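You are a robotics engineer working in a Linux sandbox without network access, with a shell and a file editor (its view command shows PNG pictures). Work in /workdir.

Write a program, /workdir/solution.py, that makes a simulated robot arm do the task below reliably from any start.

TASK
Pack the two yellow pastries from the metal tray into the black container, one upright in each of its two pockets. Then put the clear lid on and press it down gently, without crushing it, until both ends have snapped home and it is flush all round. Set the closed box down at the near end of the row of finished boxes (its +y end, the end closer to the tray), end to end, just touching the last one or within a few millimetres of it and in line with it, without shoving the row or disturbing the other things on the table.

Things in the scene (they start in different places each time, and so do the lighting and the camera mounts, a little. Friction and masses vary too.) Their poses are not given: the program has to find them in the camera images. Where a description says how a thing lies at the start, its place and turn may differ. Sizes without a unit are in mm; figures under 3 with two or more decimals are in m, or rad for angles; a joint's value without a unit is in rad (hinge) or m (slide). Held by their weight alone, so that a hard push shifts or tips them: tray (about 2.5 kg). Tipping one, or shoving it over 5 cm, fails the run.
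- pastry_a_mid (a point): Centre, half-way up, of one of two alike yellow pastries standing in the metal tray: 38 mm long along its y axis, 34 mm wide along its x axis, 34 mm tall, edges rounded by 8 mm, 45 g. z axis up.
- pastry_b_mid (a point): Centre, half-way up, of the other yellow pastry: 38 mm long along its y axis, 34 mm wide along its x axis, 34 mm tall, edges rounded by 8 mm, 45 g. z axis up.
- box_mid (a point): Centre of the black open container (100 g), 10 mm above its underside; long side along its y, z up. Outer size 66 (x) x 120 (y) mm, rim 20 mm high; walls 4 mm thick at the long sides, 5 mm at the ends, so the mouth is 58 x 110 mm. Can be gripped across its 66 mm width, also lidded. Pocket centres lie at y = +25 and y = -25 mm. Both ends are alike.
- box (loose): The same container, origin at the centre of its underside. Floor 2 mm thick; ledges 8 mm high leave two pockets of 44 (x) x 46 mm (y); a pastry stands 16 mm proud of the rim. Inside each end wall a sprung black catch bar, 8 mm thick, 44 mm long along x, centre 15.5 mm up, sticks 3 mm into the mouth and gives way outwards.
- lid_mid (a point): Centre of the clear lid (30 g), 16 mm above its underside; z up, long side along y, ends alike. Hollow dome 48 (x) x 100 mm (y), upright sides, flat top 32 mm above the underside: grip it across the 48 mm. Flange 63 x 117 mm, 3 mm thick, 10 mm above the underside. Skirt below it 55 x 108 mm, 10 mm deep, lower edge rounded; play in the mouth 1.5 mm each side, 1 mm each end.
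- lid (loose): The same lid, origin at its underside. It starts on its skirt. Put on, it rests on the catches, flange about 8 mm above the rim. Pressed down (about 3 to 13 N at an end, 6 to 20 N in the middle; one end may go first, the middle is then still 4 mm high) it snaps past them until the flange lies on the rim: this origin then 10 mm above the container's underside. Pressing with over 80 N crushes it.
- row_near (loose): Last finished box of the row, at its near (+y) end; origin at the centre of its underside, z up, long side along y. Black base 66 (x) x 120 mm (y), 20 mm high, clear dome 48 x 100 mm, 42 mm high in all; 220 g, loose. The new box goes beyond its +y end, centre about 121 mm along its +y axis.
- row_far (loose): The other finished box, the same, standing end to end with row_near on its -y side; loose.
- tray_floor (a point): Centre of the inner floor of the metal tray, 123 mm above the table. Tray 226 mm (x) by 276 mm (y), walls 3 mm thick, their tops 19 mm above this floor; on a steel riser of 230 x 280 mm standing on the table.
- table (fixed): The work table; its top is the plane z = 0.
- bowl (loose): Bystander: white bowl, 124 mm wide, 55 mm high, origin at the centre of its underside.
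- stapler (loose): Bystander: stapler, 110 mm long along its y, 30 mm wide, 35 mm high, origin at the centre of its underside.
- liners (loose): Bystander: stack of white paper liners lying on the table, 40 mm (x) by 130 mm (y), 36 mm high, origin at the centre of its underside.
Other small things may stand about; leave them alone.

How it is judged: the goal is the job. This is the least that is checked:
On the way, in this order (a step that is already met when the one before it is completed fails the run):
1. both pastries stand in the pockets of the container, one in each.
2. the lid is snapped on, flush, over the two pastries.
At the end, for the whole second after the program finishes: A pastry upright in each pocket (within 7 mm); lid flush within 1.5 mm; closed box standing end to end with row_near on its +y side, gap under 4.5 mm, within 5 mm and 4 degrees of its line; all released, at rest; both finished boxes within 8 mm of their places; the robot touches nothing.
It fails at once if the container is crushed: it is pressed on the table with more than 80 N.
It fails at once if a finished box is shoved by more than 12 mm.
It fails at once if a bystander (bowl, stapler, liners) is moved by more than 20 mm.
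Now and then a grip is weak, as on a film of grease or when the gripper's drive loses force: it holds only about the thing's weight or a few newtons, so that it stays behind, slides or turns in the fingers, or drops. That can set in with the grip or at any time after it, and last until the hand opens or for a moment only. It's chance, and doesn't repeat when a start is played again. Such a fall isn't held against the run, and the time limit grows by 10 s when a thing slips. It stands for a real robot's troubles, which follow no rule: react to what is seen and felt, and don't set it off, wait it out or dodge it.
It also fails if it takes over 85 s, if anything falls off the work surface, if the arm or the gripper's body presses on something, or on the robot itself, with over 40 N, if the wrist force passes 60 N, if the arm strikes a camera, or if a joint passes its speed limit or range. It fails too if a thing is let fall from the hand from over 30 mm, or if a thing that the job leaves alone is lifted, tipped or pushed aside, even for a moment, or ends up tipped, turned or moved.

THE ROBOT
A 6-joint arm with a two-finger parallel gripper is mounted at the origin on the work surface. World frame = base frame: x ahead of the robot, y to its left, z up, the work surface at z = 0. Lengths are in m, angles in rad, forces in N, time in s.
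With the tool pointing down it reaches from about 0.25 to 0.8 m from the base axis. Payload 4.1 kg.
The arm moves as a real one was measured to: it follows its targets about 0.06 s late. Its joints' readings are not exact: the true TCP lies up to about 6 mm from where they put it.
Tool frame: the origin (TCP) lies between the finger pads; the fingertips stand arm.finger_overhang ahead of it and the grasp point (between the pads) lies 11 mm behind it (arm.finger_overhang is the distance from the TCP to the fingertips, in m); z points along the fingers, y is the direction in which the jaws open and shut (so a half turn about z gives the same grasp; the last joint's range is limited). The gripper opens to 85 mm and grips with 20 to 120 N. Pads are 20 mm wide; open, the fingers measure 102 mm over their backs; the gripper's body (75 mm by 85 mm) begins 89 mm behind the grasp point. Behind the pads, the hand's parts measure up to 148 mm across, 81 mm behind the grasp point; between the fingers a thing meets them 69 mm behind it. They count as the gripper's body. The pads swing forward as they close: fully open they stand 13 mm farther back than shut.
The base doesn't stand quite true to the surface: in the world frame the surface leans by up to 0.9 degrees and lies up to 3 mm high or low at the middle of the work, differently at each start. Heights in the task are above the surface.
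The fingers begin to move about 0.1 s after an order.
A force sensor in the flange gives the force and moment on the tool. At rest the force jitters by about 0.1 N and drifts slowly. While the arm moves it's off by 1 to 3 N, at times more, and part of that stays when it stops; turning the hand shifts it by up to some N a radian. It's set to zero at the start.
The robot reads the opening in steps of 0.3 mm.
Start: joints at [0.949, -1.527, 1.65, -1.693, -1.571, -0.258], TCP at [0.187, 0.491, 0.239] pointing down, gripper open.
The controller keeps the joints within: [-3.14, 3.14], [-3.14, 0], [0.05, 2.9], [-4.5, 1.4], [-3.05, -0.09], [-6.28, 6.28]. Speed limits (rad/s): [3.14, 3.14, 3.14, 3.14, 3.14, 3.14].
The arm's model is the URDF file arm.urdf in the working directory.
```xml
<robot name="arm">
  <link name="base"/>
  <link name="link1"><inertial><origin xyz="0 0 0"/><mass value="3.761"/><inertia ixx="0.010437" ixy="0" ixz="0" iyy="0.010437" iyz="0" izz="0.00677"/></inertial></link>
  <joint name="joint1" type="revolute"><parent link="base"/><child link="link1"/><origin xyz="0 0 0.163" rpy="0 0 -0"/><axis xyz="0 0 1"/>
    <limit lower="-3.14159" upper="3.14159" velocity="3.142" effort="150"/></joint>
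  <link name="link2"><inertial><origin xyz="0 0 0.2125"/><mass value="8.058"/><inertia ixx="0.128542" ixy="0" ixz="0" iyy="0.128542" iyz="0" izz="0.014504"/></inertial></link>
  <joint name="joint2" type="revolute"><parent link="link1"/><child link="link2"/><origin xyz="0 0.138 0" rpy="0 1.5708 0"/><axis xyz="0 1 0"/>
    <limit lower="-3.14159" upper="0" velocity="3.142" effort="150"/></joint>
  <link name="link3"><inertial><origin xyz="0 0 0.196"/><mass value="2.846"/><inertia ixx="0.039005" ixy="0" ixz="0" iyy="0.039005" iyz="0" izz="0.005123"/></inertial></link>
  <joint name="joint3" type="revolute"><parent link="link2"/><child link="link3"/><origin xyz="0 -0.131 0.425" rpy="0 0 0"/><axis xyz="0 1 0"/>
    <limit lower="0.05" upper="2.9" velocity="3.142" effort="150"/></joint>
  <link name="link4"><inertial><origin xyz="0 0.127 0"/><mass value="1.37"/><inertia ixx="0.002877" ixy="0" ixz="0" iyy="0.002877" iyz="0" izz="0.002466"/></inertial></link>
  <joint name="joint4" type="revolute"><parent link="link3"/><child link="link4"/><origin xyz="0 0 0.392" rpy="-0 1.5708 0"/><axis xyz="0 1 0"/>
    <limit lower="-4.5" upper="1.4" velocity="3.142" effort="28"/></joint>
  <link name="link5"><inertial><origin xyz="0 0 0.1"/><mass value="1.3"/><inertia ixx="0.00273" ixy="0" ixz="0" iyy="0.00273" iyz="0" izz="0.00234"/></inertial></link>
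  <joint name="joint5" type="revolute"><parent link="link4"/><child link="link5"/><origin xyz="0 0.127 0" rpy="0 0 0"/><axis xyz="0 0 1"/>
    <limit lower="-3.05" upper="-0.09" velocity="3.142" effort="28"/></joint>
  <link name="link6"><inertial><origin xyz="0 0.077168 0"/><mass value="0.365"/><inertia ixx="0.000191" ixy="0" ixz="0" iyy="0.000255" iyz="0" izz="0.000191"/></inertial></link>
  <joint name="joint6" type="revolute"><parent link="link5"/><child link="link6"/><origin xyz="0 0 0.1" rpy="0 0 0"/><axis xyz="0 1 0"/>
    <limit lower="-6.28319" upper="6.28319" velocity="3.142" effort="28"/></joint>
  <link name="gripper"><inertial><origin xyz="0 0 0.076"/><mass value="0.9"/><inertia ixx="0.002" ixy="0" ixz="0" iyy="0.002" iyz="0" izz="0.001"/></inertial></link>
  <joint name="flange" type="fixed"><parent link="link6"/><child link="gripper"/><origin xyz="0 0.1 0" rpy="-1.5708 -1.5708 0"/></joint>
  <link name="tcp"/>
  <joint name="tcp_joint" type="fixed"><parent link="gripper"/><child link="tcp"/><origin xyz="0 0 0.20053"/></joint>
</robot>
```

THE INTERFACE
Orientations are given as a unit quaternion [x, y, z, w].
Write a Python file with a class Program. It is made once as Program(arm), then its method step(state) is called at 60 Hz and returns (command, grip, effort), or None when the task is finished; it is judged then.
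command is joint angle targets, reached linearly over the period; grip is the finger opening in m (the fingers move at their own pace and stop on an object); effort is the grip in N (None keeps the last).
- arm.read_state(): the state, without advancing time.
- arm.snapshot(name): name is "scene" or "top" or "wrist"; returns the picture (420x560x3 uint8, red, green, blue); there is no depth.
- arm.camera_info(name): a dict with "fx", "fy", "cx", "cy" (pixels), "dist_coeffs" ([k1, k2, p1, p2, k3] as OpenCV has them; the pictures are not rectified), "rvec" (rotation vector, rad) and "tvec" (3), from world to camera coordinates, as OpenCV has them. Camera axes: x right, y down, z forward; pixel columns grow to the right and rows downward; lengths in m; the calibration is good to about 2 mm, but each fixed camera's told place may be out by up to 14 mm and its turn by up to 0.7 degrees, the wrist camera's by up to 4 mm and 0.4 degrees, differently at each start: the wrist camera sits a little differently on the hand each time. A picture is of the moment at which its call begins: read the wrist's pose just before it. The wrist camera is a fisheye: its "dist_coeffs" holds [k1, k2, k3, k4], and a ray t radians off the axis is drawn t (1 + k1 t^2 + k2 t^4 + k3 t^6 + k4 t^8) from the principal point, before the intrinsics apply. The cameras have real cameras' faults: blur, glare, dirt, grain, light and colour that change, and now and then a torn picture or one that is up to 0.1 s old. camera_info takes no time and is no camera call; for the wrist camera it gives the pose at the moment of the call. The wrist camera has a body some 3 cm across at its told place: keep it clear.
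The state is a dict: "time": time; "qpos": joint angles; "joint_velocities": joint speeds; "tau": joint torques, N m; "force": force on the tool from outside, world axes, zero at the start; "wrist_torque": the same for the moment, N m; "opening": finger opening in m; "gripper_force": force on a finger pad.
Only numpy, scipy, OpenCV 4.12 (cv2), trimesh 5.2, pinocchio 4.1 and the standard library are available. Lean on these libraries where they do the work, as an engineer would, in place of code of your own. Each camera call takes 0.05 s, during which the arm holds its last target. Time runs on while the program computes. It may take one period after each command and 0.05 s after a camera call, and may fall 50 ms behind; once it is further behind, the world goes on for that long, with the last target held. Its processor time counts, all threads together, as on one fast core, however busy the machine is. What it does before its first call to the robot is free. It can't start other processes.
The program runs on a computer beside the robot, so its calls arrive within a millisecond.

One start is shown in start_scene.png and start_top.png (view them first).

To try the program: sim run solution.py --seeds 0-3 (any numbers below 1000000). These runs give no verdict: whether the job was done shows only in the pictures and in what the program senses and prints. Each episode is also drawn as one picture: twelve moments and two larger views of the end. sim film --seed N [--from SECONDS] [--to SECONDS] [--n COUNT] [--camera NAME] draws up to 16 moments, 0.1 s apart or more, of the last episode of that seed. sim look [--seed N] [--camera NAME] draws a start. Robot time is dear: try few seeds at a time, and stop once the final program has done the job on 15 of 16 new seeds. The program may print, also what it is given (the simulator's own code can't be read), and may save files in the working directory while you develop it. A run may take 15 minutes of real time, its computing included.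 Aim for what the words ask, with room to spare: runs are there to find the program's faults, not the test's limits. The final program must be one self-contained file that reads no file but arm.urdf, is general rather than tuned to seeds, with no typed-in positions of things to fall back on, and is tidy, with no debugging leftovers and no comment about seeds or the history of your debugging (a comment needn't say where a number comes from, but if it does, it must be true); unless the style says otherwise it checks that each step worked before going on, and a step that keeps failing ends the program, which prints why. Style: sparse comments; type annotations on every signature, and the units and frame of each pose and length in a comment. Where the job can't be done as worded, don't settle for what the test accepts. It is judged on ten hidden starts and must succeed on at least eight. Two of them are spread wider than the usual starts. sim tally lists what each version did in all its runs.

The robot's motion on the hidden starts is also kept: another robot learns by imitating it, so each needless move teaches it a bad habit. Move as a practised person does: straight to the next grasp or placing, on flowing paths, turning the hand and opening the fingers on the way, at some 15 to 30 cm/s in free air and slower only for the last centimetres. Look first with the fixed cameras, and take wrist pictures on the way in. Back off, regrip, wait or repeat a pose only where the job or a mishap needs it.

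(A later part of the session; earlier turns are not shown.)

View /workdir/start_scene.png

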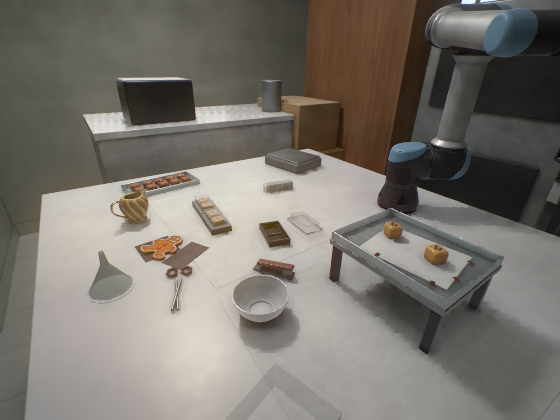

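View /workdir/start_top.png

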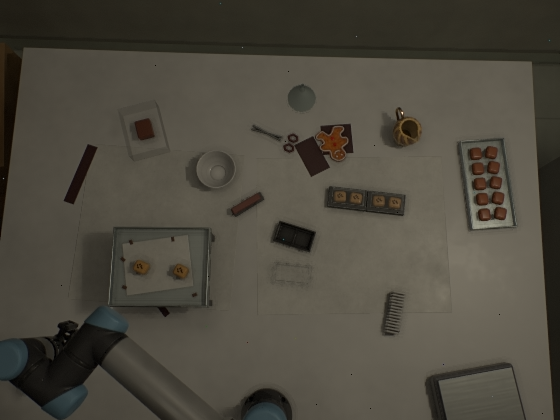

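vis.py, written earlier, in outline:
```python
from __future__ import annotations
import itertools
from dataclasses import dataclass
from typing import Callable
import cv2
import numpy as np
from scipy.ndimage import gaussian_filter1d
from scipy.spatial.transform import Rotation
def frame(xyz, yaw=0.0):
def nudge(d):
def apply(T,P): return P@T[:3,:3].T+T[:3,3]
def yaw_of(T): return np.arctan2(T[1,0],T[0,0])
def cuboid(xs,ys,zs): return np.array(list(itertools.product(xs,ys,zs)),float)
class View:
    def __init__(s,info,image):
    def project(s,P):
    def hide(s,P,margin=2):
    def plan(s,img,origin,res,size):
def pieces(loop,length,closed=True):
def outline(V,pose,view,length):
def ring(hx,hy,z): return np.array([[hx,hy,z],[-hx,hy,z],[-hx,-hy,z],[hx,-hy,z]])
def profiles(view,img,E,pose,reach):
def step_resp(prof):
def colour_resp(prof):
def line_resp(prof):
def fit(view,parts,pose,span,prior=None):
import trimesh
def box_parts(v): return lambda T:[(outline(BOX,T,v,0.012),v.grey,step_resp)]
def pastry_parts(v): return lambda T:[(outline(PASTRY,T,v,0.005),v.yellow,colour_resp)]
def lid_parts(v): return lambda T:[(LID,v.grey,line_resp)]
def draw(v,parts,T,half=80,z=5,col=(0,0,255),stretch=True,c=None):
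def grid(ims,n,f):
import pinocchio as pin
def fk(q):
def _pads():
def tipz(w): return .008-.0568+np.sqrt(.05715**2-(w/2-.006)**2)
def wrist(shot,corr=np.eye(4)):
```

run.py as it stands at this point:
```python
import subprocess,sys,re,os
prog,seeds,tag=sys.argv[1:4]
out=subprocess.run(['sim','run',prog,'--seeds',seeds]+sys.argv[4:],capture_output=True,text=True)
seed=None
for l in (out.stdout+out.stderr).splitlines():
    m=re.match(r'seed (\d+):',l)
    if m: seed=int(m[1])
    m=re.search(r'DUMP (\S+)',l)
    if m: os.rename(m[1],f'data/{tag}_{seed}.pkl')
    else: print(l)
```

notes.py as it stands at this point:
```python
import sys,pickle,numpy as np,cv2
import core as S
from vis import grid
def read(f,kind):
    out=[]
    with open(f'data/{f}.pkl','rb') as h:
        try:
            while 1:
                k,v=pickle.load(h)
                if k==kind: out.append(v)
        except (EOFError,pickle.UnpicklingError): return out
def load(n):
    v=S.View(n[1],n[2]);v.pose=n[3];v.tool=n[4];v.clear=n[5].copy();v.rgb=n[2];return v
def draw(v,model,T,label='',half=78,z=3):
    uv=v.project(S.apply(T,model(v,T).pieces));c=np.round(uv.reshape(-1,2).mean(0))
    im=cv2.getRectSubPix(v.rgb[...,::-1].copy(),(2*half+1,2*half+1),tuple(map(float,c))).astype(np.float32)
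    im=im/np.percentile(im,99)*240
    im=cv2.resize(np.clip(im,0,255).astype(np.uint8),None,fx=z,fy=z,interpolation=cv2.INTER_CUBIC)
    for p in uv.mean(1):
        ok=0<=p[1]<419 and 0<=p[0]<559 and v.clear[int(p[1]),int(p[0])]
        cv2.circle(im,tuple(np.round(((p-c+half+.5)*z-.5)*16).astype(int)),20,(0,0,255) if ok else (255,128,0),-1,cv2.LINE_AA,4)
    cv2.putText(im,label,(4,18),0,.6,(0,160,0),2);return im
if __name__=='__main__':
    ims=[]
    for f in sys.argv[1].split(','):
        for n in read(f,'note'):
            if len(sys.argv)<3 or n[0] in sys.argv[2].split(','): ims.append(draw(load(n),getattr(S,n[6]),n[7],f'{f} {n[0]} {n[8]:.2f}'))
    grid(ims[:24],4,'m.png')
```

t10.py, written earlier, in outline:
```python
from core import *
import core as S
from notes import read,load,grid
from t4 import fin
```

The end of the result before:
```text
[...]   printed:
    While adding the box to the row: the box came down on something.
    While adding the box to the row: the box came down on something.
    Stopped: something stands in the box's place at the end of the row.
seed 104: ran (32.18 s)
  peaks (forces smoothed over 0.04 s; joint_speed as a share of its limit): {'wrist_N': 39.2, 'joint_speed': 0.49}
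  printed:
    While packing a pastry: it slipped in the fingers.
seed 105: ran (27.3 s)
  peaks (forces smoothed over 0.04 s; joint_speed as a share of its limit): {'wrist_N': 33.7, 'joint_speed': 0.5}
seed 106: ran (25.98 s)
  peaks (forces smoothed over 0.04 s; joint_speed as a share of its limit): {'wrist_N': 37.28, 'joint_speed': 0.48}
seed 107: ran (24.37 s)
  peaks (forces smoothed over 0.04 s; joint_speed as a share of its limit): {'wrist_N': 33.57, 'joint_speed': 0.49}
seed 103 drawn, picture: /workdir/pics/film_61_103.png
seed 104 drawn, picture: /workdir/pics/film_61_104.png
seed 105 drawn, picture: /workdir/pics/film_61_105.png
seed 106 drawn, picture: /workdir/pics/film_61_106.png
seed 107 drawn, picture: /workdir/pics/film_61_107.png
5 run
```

```bash
cd /workdir && cat > ends.py <<'EOF'
import sys,glob,cv2,numpy as np,os
from vis import grid
ims=[]
for s in sys.argv[1:]:
    f=max(glob.glob(f'pics/film_*_{s}.png'),key=os.path.getmtime);im=cv2.imread(f)[675:]
    a=cv2.resize(im[60:300,230:380],None,fx=2,fy=2,interpolation=cv2.INTER_CUBIC);a=np.clip(a*(235/np.percentile(a,98)),0,255).astype(np.uint8)
    b=cv2.resize(im[60:420,700:1150],(600,480));c=np.hstack([a,b]);cv2.putText(c,s,(4,22),0,.8,(0,0,255),2);ims.append(c)
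grid(ims,2,'m.png')
EOF
python3 ends.py 103 104 105 106 107
```

View /workdir/m.png

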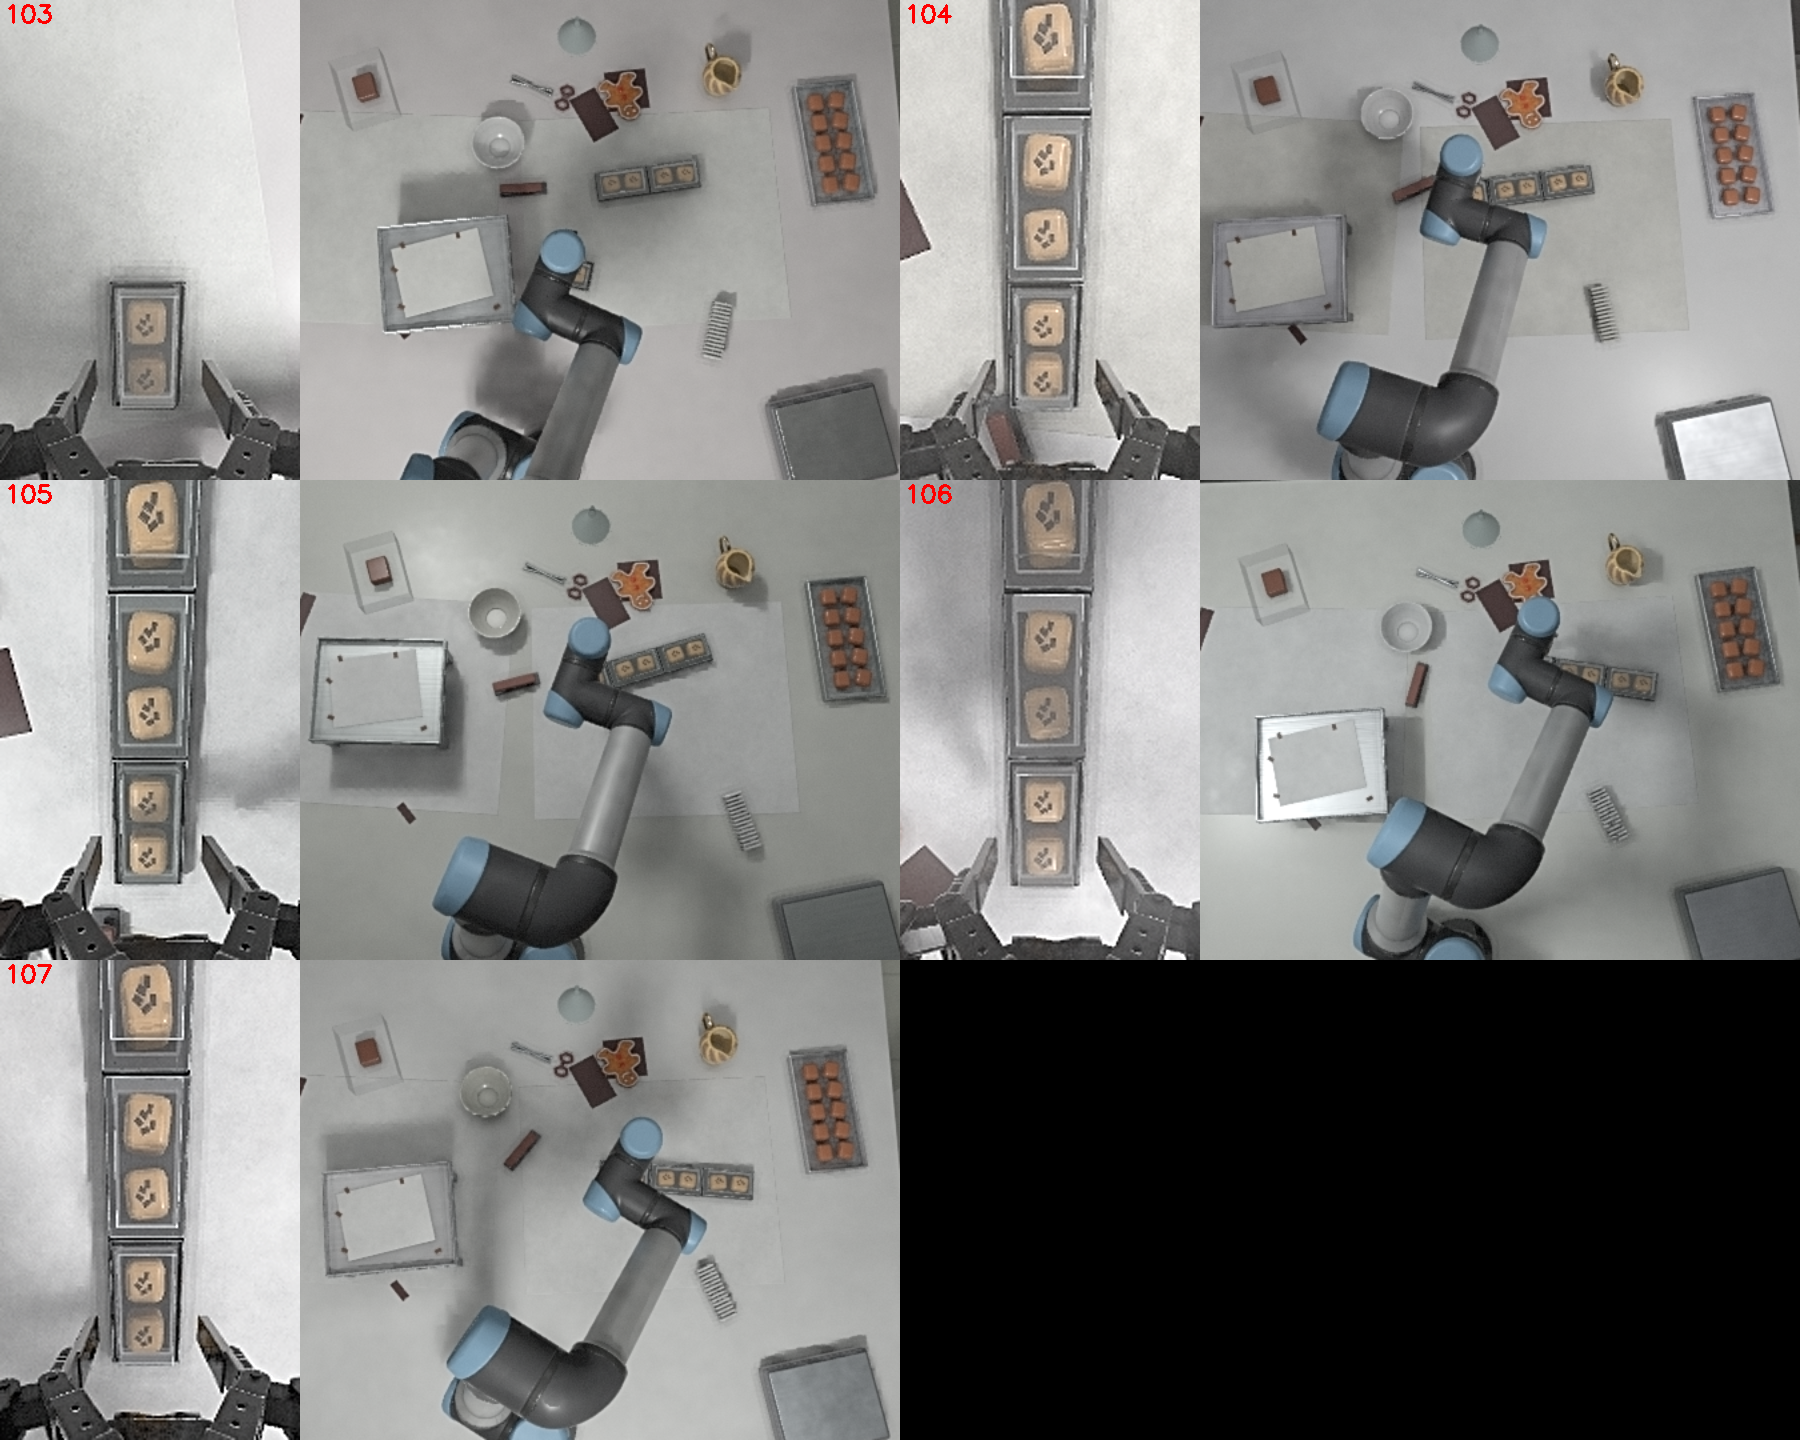

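```bash
cd /workdir && sim run solution.py --seeds 108-113 | grep -v drawn; python3 ends.py 108 109 110 111 112 113
```

View /workdir/m.png

```text
seed 108: ran (26.43 s)
  peaks (forces smoothed over 0.04 s; joint_speed as a share of its limit): {'wrist_N': 33.98, 'joint_speed': 0.43}
seed 109: ran (38.82 s)
  peaks (forces smoothed over 0.04 s; joint_speed as a share of its limit): {'wrist_N': 35.96, 'joint_speed': 0.45}
  printed:
    While adding the box to the row: the box came down on something.
    While adding the box to the row: the box came down on something.
    Stopped: something stands in the box's place at the end of the row.
seed 110: ran (24.88 s)
  peaks (forces smoothed over 0.04 s; joint_speed as a share of its limit): {'wrist_N': 37.86, 'joint_speed': 0.46}
seed 111: ran (27.03 s)
  peaks (forces smoothed over 0.04 s; joint_speed as a share of its limit): {'wrist_N': 35.65, 'joint_speed': 0.56}
seed 112: ran (30.82 s)
  peaks (forces smoothed over 0.04 s; joint_speed as a share of its limit): {'wrist_N': 33.44, 'joint_speed': 0.5}
  printed:
    While adding the box to the row: the fingers closed to 59 mm.
seed 113: ran (26.03 s)
  peaks (forces smoothed over 0.04 s; joint_speed as a share of its limit): {'wrist_N': 36.64, 'joint_speed': 0.44}
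6 run
```

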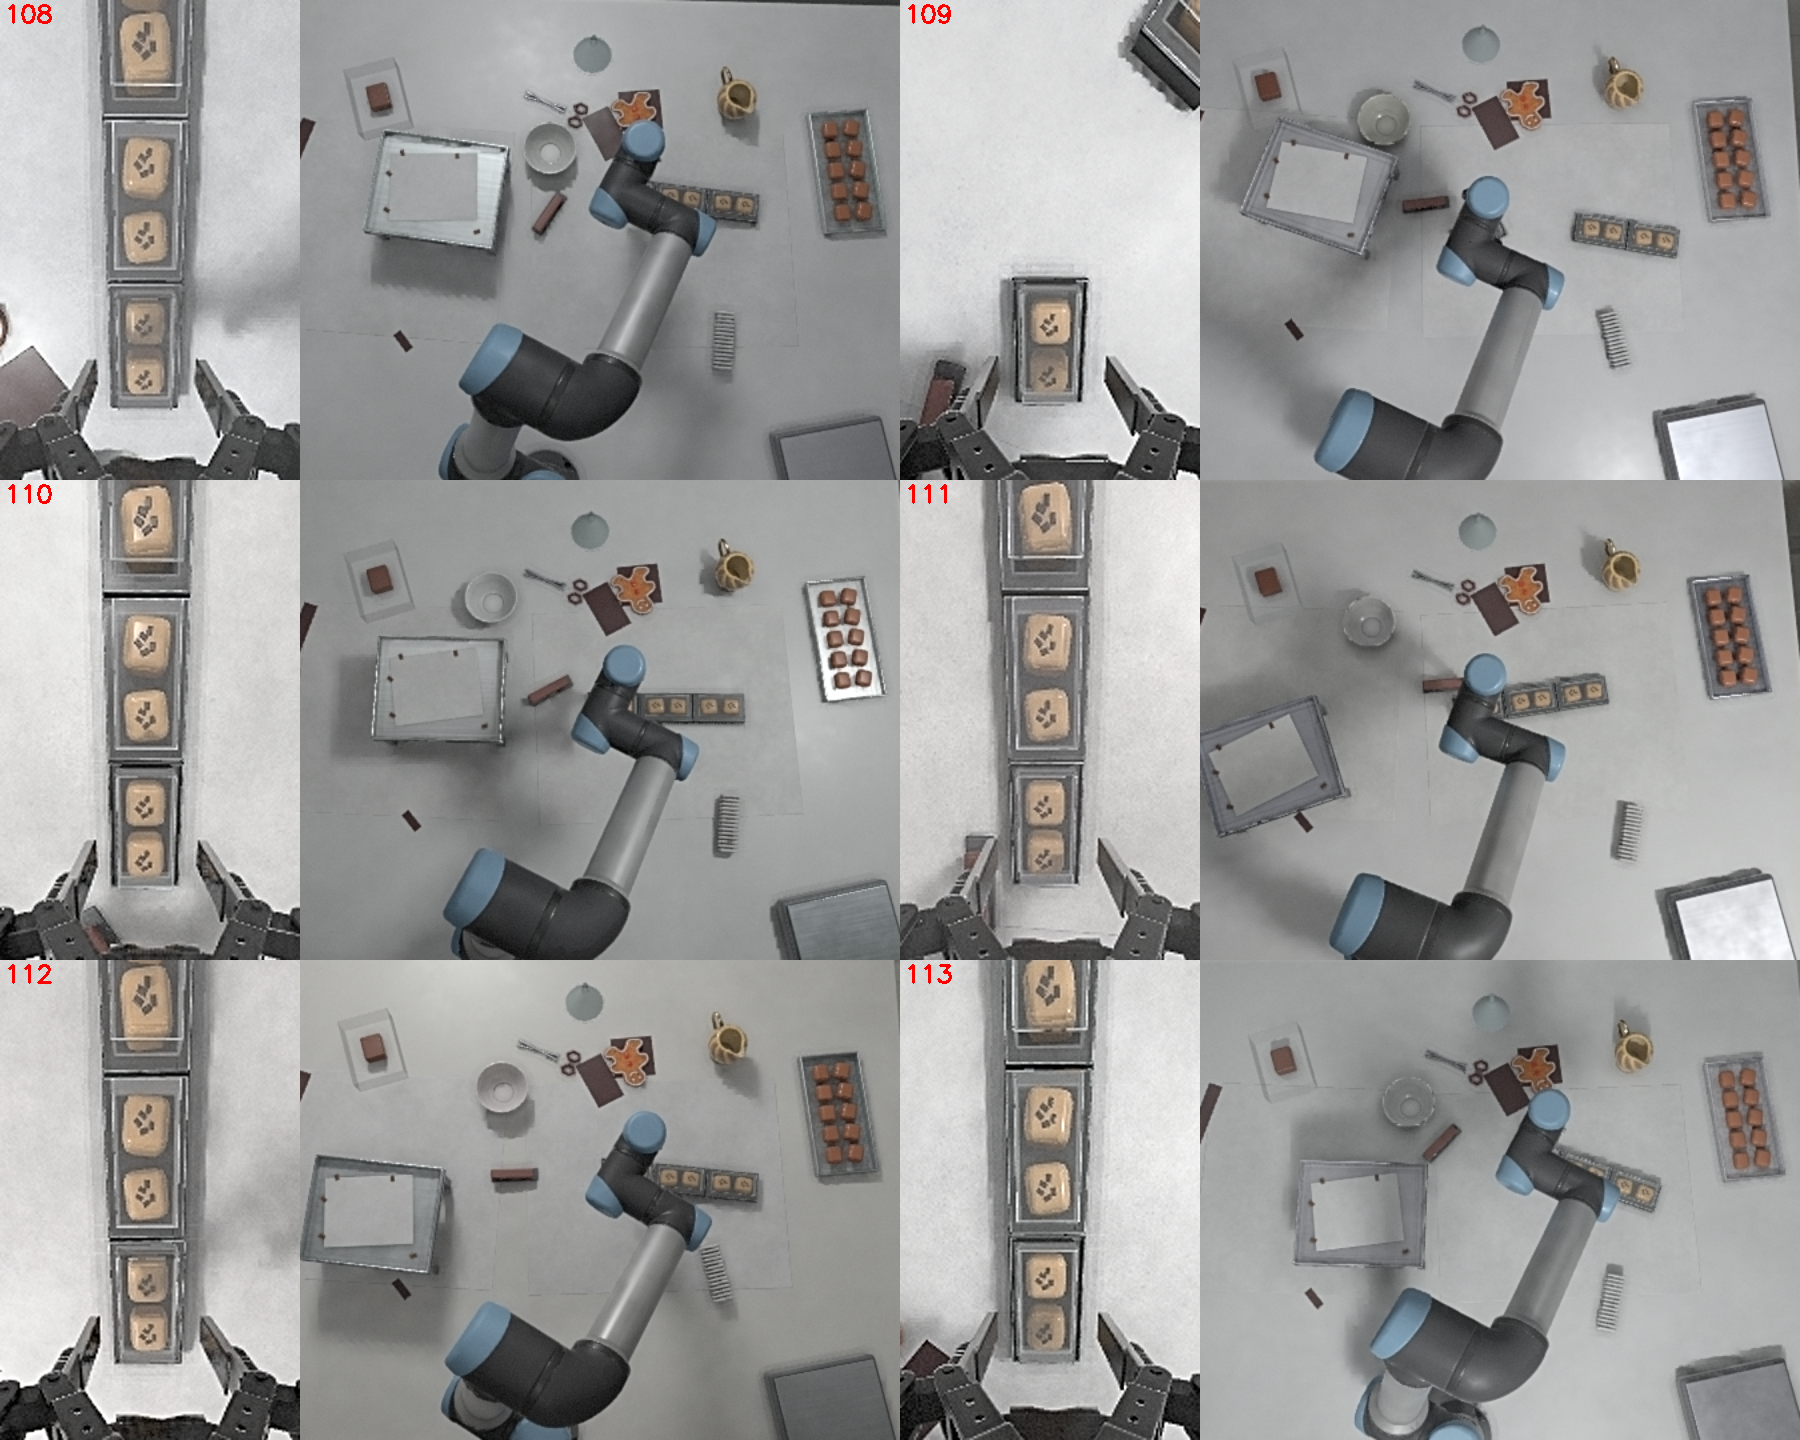

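```bash
cd /workdir && (python3 run.py dev.py 109 d; python3 run.py dev.py 112 d) | grep -v -e 'lid?' -e spots -e rows -e boxes -e held -e packed -e other;  python3 notes.py d_109 "the row,hold,slid"
```

View /workdir/m.png

```text
seed 109: ran (37.98 s)
  peaks (forces smoothed over 0.04 s; joint_speed as a share of its limit): {'wrist_N': 35.06, 'joint_speed': 0.45}
  printed:
    0.00 pads [191.4 489.5 239.5] 68.8 q=0.60 [ 0.6  4.7 -0.3] [-0.   0.   0.4]
    2.42 the pastry [625.  325.2 135.1] -15.3 q=0.57 [ 6.5 -3.8 -4.9] [  0.   -0.  -15.3]
    2.42 take tilt=0.0 aside=0.0 room=0.000
    3.32 grip 32.5 26.6
    5.63 the container [526.8 -76.8  -1.3] 27.7 q=0.59 [-7.   0.3 -1.3] [ 0.  -0.  -2.3]
    6.62 lower 0.0 10.4
    7.33 the container [526.6 -76.3  -2.7] 27.5 q=0.55 [ 0.1  0.6 -1.3] [ 0.  -0.  -0.2]
    9.17 the pastry [589.4 202.1 134.6] -16.6 q=0.64 [-0.5 -0.3 -0.4] [0.  0.  0.7]
    9.17 take tilt=0.0 aside=0.0 room=0.000
    10.02 grip 32.5 26.7
    11.80 the container [526.9 -76.8  -0.3] 27.8 q=0.57 [-0.  -0.6  1.7] [0.  0.  0.3]
    12.90 lower 0.0 7.8
    13.65 the container [526.8 -76.9  -1.8] 27.5 q=0.52 [-0.1 -0.  -0.5] [ 0.  -0.  -0.3]
    14.72 the lid [435.   45.5  -3.7] 18.5 q=0.43 [ 0.6 -2.  -2.1] [0.  0.  0.2]
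    14.72 take tilt=0.0 aside=0.0 room=0.061
    15.60 grip 45.5 39.9
    16.88 hold [525.6 -74.9  47.8] 27.4 q=0.63 [-0.1  2.3  0.1] [ 0.   0.  -0.1]
    18.18 lower 8.0 13.0
    18.53 the lid [527.7 -77.6   1.4] 27.7 q=0.42 [ 0.4 -1.   2. ] [-0.6 -0.   0.3]
    18.53 take tilt=0.0 aside=0.0 room=0.148
    19.23 grip 62.7 52.3
    20.53 hold [ 539.3 -239.1   59.8] -4.8 q=0.56 [-0.7  0.2  2.1] [-0.  -0.   0.2]
    20.67 the row [ 539.1 -370.7    3.4] -8.0 q=0.52 [10.4 -3.   5. ] [ 0. -0. -3.]
    21.42 lower 0.0 28.3
    While adding the box to the row: the box came down on something.
    22.25 hold [ 556.9 -243.6   58.2] -8.0 q=0.50 [0.  0.2 0.3] [ 0. -0. -0.]
    22.38 the row [ 540.6 -370.1  -12. ] -8.1 q=0.61 [  1.4   0.8 -10.5] [ 0.  -0.  -0.1]
    22.80 lower 0.0 43.4
    26.33 lower 0.3 7.1
    While adding the box to the row: the box came down on something.
    27.97 flat [527.3 -78.4   0.8] 27.6 q=0.55
    27.97 take tilt=0.0 aside=0.0 room=0.149
    30.08 lower None 0.4
    30.32 grip 62.7 52.0
    31.63 hold [ 557.8 -242.9   56.6] -7.8 q=0.55 [-0.7  0.4 -1.2] [ 0.  -0.   0.3]
    31.77 the row [ 540.4 -370.3  -12.3] -8.0 q=0.58 [ -0.3  -0.2 -10.7] [0.  0.  0.2]
    32.18 lower 0.9 42.6
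    35.73 lower 0.3 6.5
    Stopped: something stands in the box's place at the end of the row.
seed 109 drawn, picture: /workdir/pics/film_68_109.png
1 run
seed 112: ran (30.85 s)
  peaks (forces smoothed over 0.04 s; joint_speed as a share of its limit): {'wrist_N': 34.08, 'joint_speed': 0.5}
  printed:
    0.00 pads [190.  489.8 240.2] 69.3 q=0.49 [ 0.4  3.3 -1. ] [ 0.   0.  -0.1]
    2.32 the pastry [443.9 426.2 130.9] 13.5 q=0.63 [ 6.9 -4.8 -9.1] [ 0.   0.  13.5]
    2.32 take tilt=0.0 aside=0.0 room=0.000
    3.25 grip 32.5 26.8
    6.12 the container [ 486.3 -142.2    6.3] 11.7 q=0.41 [-5.  -8.2  6.3] [ 0.  -0.  -3.3]
    7.65 lower None 0.3
    8.45 the container [ 486.1 -145.1    7.4] 11.7 q=0.42 [-0.7 -2.8  1.2] [0. 0. 0.]
    10.88 the pastry [416.7 316.2 129.2] -18.4 q=0.65 [-0.4 -0.9 -1.7] [0.  0.  0.2]
    10.88 take tilt=0.0 aside=0.0 room=0.000
    11.75 grip 32.5 26.3
    14.10 the container [ 484.  -134.7    9.7] 11.6 q=0.57 [ 0.  10.6  2.8] [ 0. -0. -0.]
    15.67 lower None 0.3
    16.47 the container [ 485.6 -134.2   -7. ] 11.6 q=0.58 [  1.7   0.2 -14.4] [ 0. -0. -0.]
    17.60 the lid [437.9  23.3   0.6] 11.6 q=0.43 [  0.6 -11.4  -6.3] [ 0.  -0.  -0.3]
    17.60 take tilt=0.0 aside=0.0 room=0.175
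    18.55 grip 44.9 39.2
    19.88 hold [ 486.7 -134.    53.3] 11.6 q=0.57 [ 1.1  0.  -3.2] [-0. -0. -0.]
    20.75 lower 14.7 20.5
    21.10 the lid [ 485.5 -137.9    0.3] 11.5 q=0.44 [-0.9 -3.7 -7.6] [-2.4 -0.  -0.1]
    21.10 take tilt=0.0 aside=0.0 room=0.332
    21.90 grip 59.4 72.7
    While adding the box to the row: the fingers closed to 59 mm.
    23.78 flat [ 486.2 -136.7   -0.2] 11.0 q=0.51
    23.78 take tilt=0.0 aside=0.0 room=0.331
    25.98 lower None 0.4
    26.22 grip 62.4 50.4
    27.27 hold [ 568.2 -173.4   61. ] -4.6 q=0.45 [ 0.9  0.8 -4.8] [-0.  -0.   0.4]
    27.40 the row [ 556.8 -300.5   -5.6] -4.8 q=0.66 [  0.3   1.2 -12.4] [0.  0.  0.2]
    28.48 lower 0.0 11.5
    29.53 the row [ 556.8 -300.3   -4.3] -4.8 q=0.63 [0.1 0.2 1.3] [0. 0. 0.]
    29.55 the box [ 566.8 -181.2   -0.8] -5.5 q=0.46 [-0.1 -0.5  3.5] [ 0.  -0.  -0.7]
seed 112 drawn, picture: /workdir/pics/film_69_112.png
1 run
```

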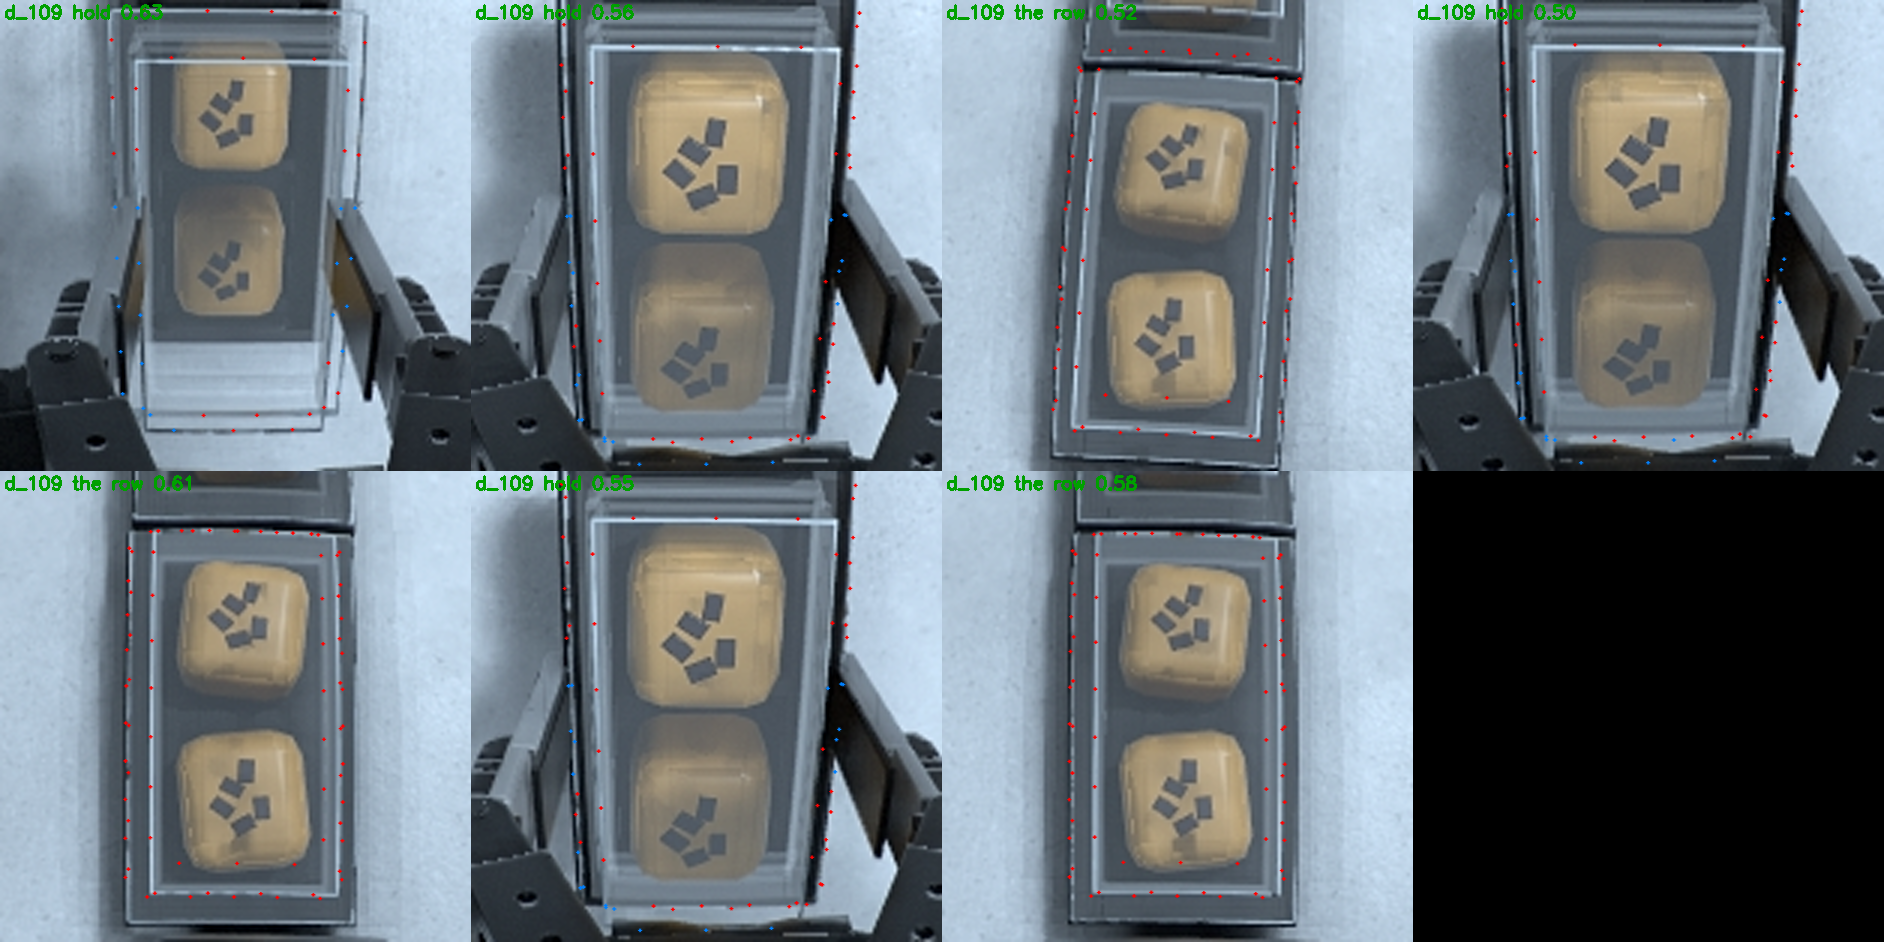

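```bash
cd /workdir && python3 notes.py d_112 "the container,the lid,hold,the row,the box"
```

View /workdir/m.png

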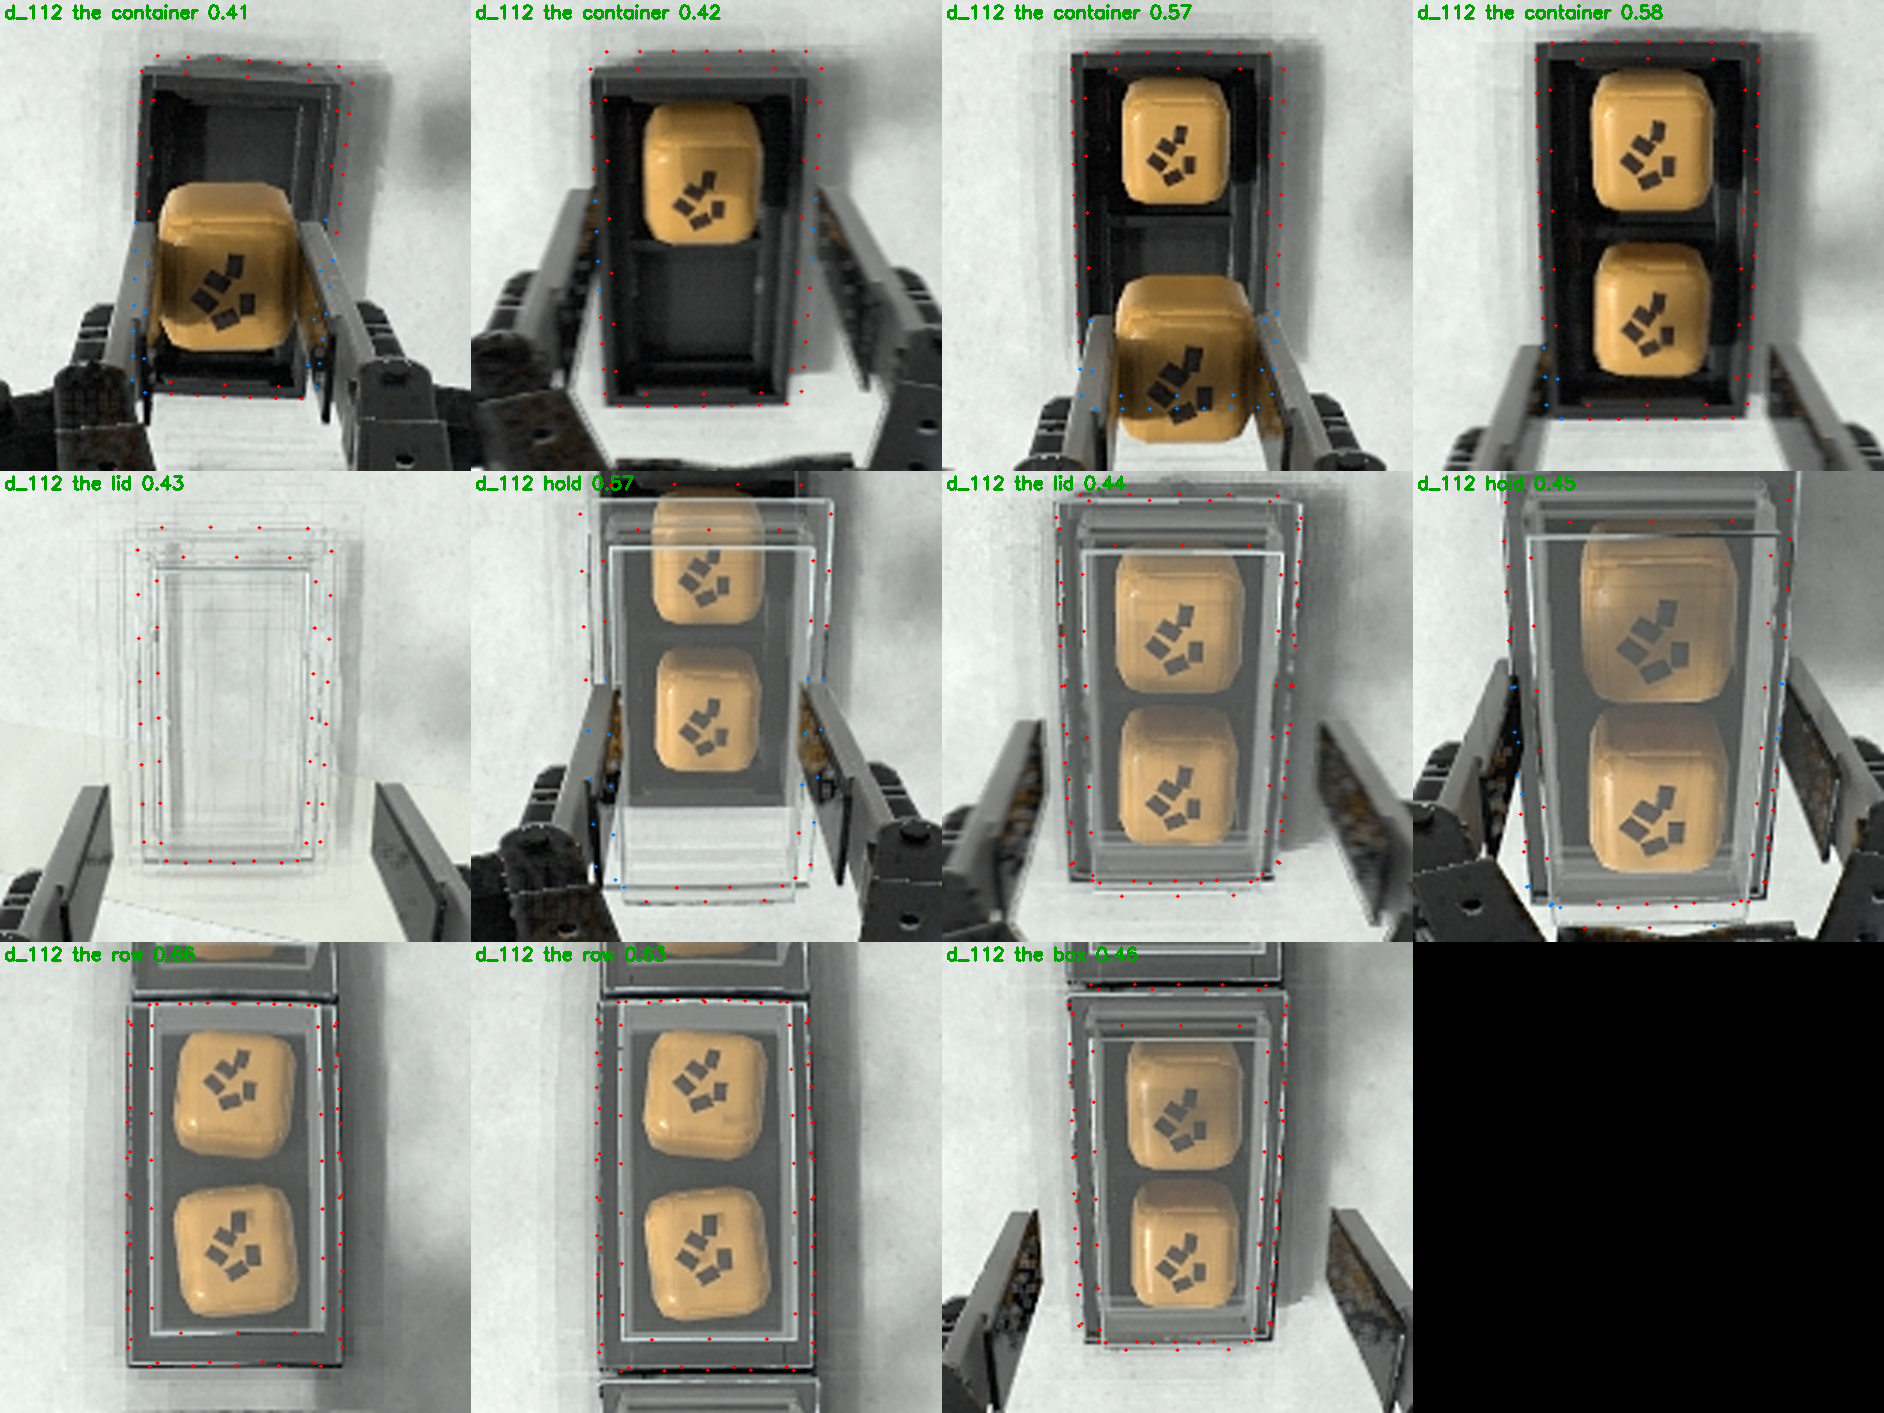

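```bash
cd /workdir && cat > t29.py <<'EOF'
from t10 import *
RUNS=[f'd_{i}' for i in (0,1,2,3,4,5,6,7,102,103,109,112)]+[f'x_{i}' for i in (8,9,10,11,12,13,14,15)]
NOUT=len(pieces(ring(*BOX_HALF,BOX_RIM),.01))
V=[]
for f in RUNS:
    N=[n for n in read(f,'note') if n[0]=='the container'][:4]
    if f in('d_0','d_1','d_2','d_3'): N=[n for n in N if n[6]=='box_model']
    for k,n in enumerate(N):
        v=load(n);T=n[7]
        if f=='d_112': T=N[3][7]
        else: T=level(T,np.median([m[7][2,3] for m in N]))
        V.append((f,k,v,fit(v,box_model,T,[.002,.002,.004,0,0,.02])[0]))
def mk(lo,hi,inner,c=.15,ends=1):
    L=RIM_LINES;isin=np.arange(len(L))>=NOUT
    if ends>1:
        d=np.abs(L[:,0]-L[:,1]);e=(d[:,0]>d[:,1])&~isin;L=np.vstack([L,L[e]]);isin=np.r_[isin,np.zeros(e.sum(),bool)]
    def f(p):
        s=gaussian_filter1d(p,1.5/SAMPLE);rise=np.maximum(gaussian_filter1d(p,.7/SAMPLE,order=1)/SAMPLE/(s+.15),0)
        g=gaussian_filter1d(p,.7/SAMPLE)
        lvl=np.where(isin[:,None]&inner,np.roll(g,-3,1),np.roll(g,3,1))
        return rise/(rise+c)*np.clip((hi-lvl)/(hi-lo),0,1)
    return lambda v,T:Edges(L,v.grey,f)
if __name__=='__main__':
  for f,k,v,T in V:
    if k==1:
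        r,cl,_=edge_responses(v,T,Edges(RIM_LINES,v.grey,lambda p:p),4);ok=r.min(1)>0;o=ok&(np.arange(len(r))<NOUT);i=ok&~o
        print(f,'rim level',np.percentile(r[o,5],[50,90]).round(2)*100,'outside',np.percentile(r[o,13],[10,50]).round(2)*100,'inner ring out',np.percentile(r[i,11],[50,90]).round(2)*100)
  rng=np.random.default_rng(0);G=[[frame([*(rng.uniform(-1,1,3)*[.015,.015,.008])],rng.uniform(-.15,.15)) for _ in range(4)] for _ in V]
  sp=[.022,.022,0,0,0,.176],[.004,.004,.012,0,0,.03]
  for k,m in {'old':box_model,'.4-.6':mk(.4,.6,True),'.35-.55':mk(.35,.55,True),'.5-.7':mk(.5,.7,True),'.4-.6 c.3':mk(.4,.6,True,.3),'.4-.6 e':mk(.4,.6,True,.15,2),'c.4':mk(5,6,True,.4)}.items():
    bad=[];Q=[];E=[]
    for (f,j,v,T),g in zip(V,G):
        for d in g:
            p,q=fin(best_fit(v,m,[T@d],*sp));e=between(T,p)[:3,3]*1e3;Q.append(q);E.append(e)
            if np.hypot(*e[:2])>2 or abs(e[2])>5: bad.append(f'{f}.{j}')
    print(f'{k:10s} bad {len(bad)}/{len(Q)} q',np.percentile(Q,[0,5,50])*100,'mean',np.median(E,0),sorted(set(bad)))
EOF
python3 t29.py
```

```text
d_0 rim level [35. 42.] outside [53. 60.] inner ring out [36. 41.]
d_1 rim level [28. 41.] outside [45. 47.] inner ring out [27. 39.]
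d_2 rim level [34. 38.] outside [45. 50.] inner ring out [34. 37.]
d_3 rim level [16. 85.] outside [16. 27.] inner ring out [ 9. 31.]
d_4 rim level [24. 27.] outside [48. 74.] inner ring out [22. 27.]
d_5 rim level [31. 61.] outside [43. 88.] inner ring out [34. 57.]
d_6 rim level [39. 45.] outside [61. 91.] inner ring out [38. 42.]
d_7 rim level [32. 38.] outside [46. 84.] inner ring out [33. 35.]
d_102 rim level [28. 34.] outside [51. 66.] inner ring out [26. 33.]
d_103 rim level [26. 41.] outside [46. 54.] inner ring out [24. 36.]
d_109 rim level [23. 28.] outside [36. 72.] inner ring out [22. 27.]
d_112 rim level [24. 27.] outside [40. 50.] inner ring out [24. 27.]
x_8 rim level [27. 29.] outside [47. 61.] inner ring out [28. 29.]
x_9 rim level [41. 77.] outside [45. 88.] inner ring out [48. 70.]
x_10 rim level [41. 54.] outside [ 51. 103.] inner ring out [40. 49.]
x_11 rim level [25. 41.] outside [44. 78.] inner ring out [23. 39.]
x_12 rim level [20. 24.] outside [44. 74.] inner ring out [18. 28.]
x_13 rim level [35. 86.] outside [41. 88.] inner ring out [48. 83.]
x_14 rim level [26. 31.] outside [37. 47.] inner ring out [26. 31.]
x_15 rim level [28. 46.] outside [52. 66.] inner ring out [24. 38.]
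old        bad 41/320 q [20.5 39.6 52.8] mean [ 0. -0.  0.] ['d_0.2', 'd_1.2', 'd_1.3', 'd_102.1', 'd_109.0', 'd_109.1', 'd_112.0', 'd_2.1', 'd_2.3', 'd_3.0', 'd_3.1', 'd_4.1', 'd_5.0', 'd_5.1', 'd_6.1', 'x_10.0', 'x_10.2', 'x_11.1', 'x_11.3', 'x_13.1', 'x_15.2']
.4-.6      bad 48/320 q [20.2 34.8 50.7] mean [ 0.   0.  -0.1] ['d_0.2', 'd_1.2', 'd_1.3', 'd_102.1', 'd_109.1', 'd_112.0', 'd_3.0', 'd_3.1', 'd_5.0', 'd_5.1', 'd_6.1', 'x_10.2', 'x_13.0', 'x_13.1', 'x_13.2', 'x_15.1', 'x_15.2', 'x_9.0', 'x_9.1']
.35-.55    bad 59/320 q [16.3 30.7 46.8] mean [-0.   0.  -0.4] ['d_0.2', 'd_1.2', 'd_1.3', 'd_102.1', 'd_102.2', 'd_103.3', 'd_109.1', 'd_112.0', 'd_112.1', 'd_2.1', 'd_3.0', 'd_3.1', 'd_5.1', 'd_5.3', 'd_6.1', 'x_10.1', 'x_10.2', 'x_11.3', 'x_13.0', 'x_13.1', 'x_13.2', 'x_13.3', 'x_15.1', 'x_15.2', 'x_9.0', 'x_9.1']
.5-.7      bad 44/320 q [19.7 37.5 51.9] mean [-0. -0. -0.] ['d_0.2', 'd_1.0', 'd_1.2', 'd_1.3', 'd_109.0', 'd_109.1', 'd_112.0', 'd_2.0', 'd_3.0', 'd_3.1', 'd_5.0', 'd_5.1', 'd_6.1', 'x_10.0', 'x_10.2', 'x_13.0', 'x_13.1', 'x_15.2', 'x_9.1']
.4-.6 c.3  bad 57/320 q [13.5 23.6 36.7] mean [ 0.   0.  -0.1] ['d_0.2', 'd_1.2', 'd_1.3', 'd_102.1', 'd_109.0', 'd_109.1', 'd_112.0', 'd_3.0', 'd_3.1', 'd_5.1', 'd_5.2', 'd_5.3', 'd_6.1', 'x_10.0', 'x_10.1', 'x_10.2', 'x_11.3', 'x_13.0', 'x_13.1', 'x_13.2', 'x_15.1', 'x_15.2', 'x_9.0', 'x_9.1']
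.4-.6 e    bad 59/320 q [21.5 37.6 52.5] mean [-0.  -0.  -0.1] ['d_0.2', 'd_1.2', 'd_1.3', 'd_102.1', 'd_109.0', 'd_109.1', 'd_112.0', 'd_3.0', 'd_3.1', 'd_5.0', 'd_5.1', 'd_5.2', 'd_5.3', 'd_6.1', 'x_10.1', 'x_10.2', 'x_13.0', 'x_13.1', 'x_13.2', 'x_15.1', 'x_15.2', 'x_9.0', 'x_9.1']
c.4        bad 49/320 q [ 7.8 22.2 32. ] mean [-0. -0. -0.] ['d_0.2', 'd_1.0', 'd_1.1', 'd_1.2', 'd_1.3', 'd_102.1', 'd_109.0', 'd_109.1', 'd_112.0', 'd_2.1', 'd_2.3', 'd_3.0', 'd_3.1', 'd_4.1', 'd_5.2', 'd_6.1', 'x_10.0', 'x_10.2', 'x_10.3', 'x_11.0', 'x_11.1', 'x_11.3', 'x_13.1', 'x_15.2', 'x_8.1', 'x_9.1']
```

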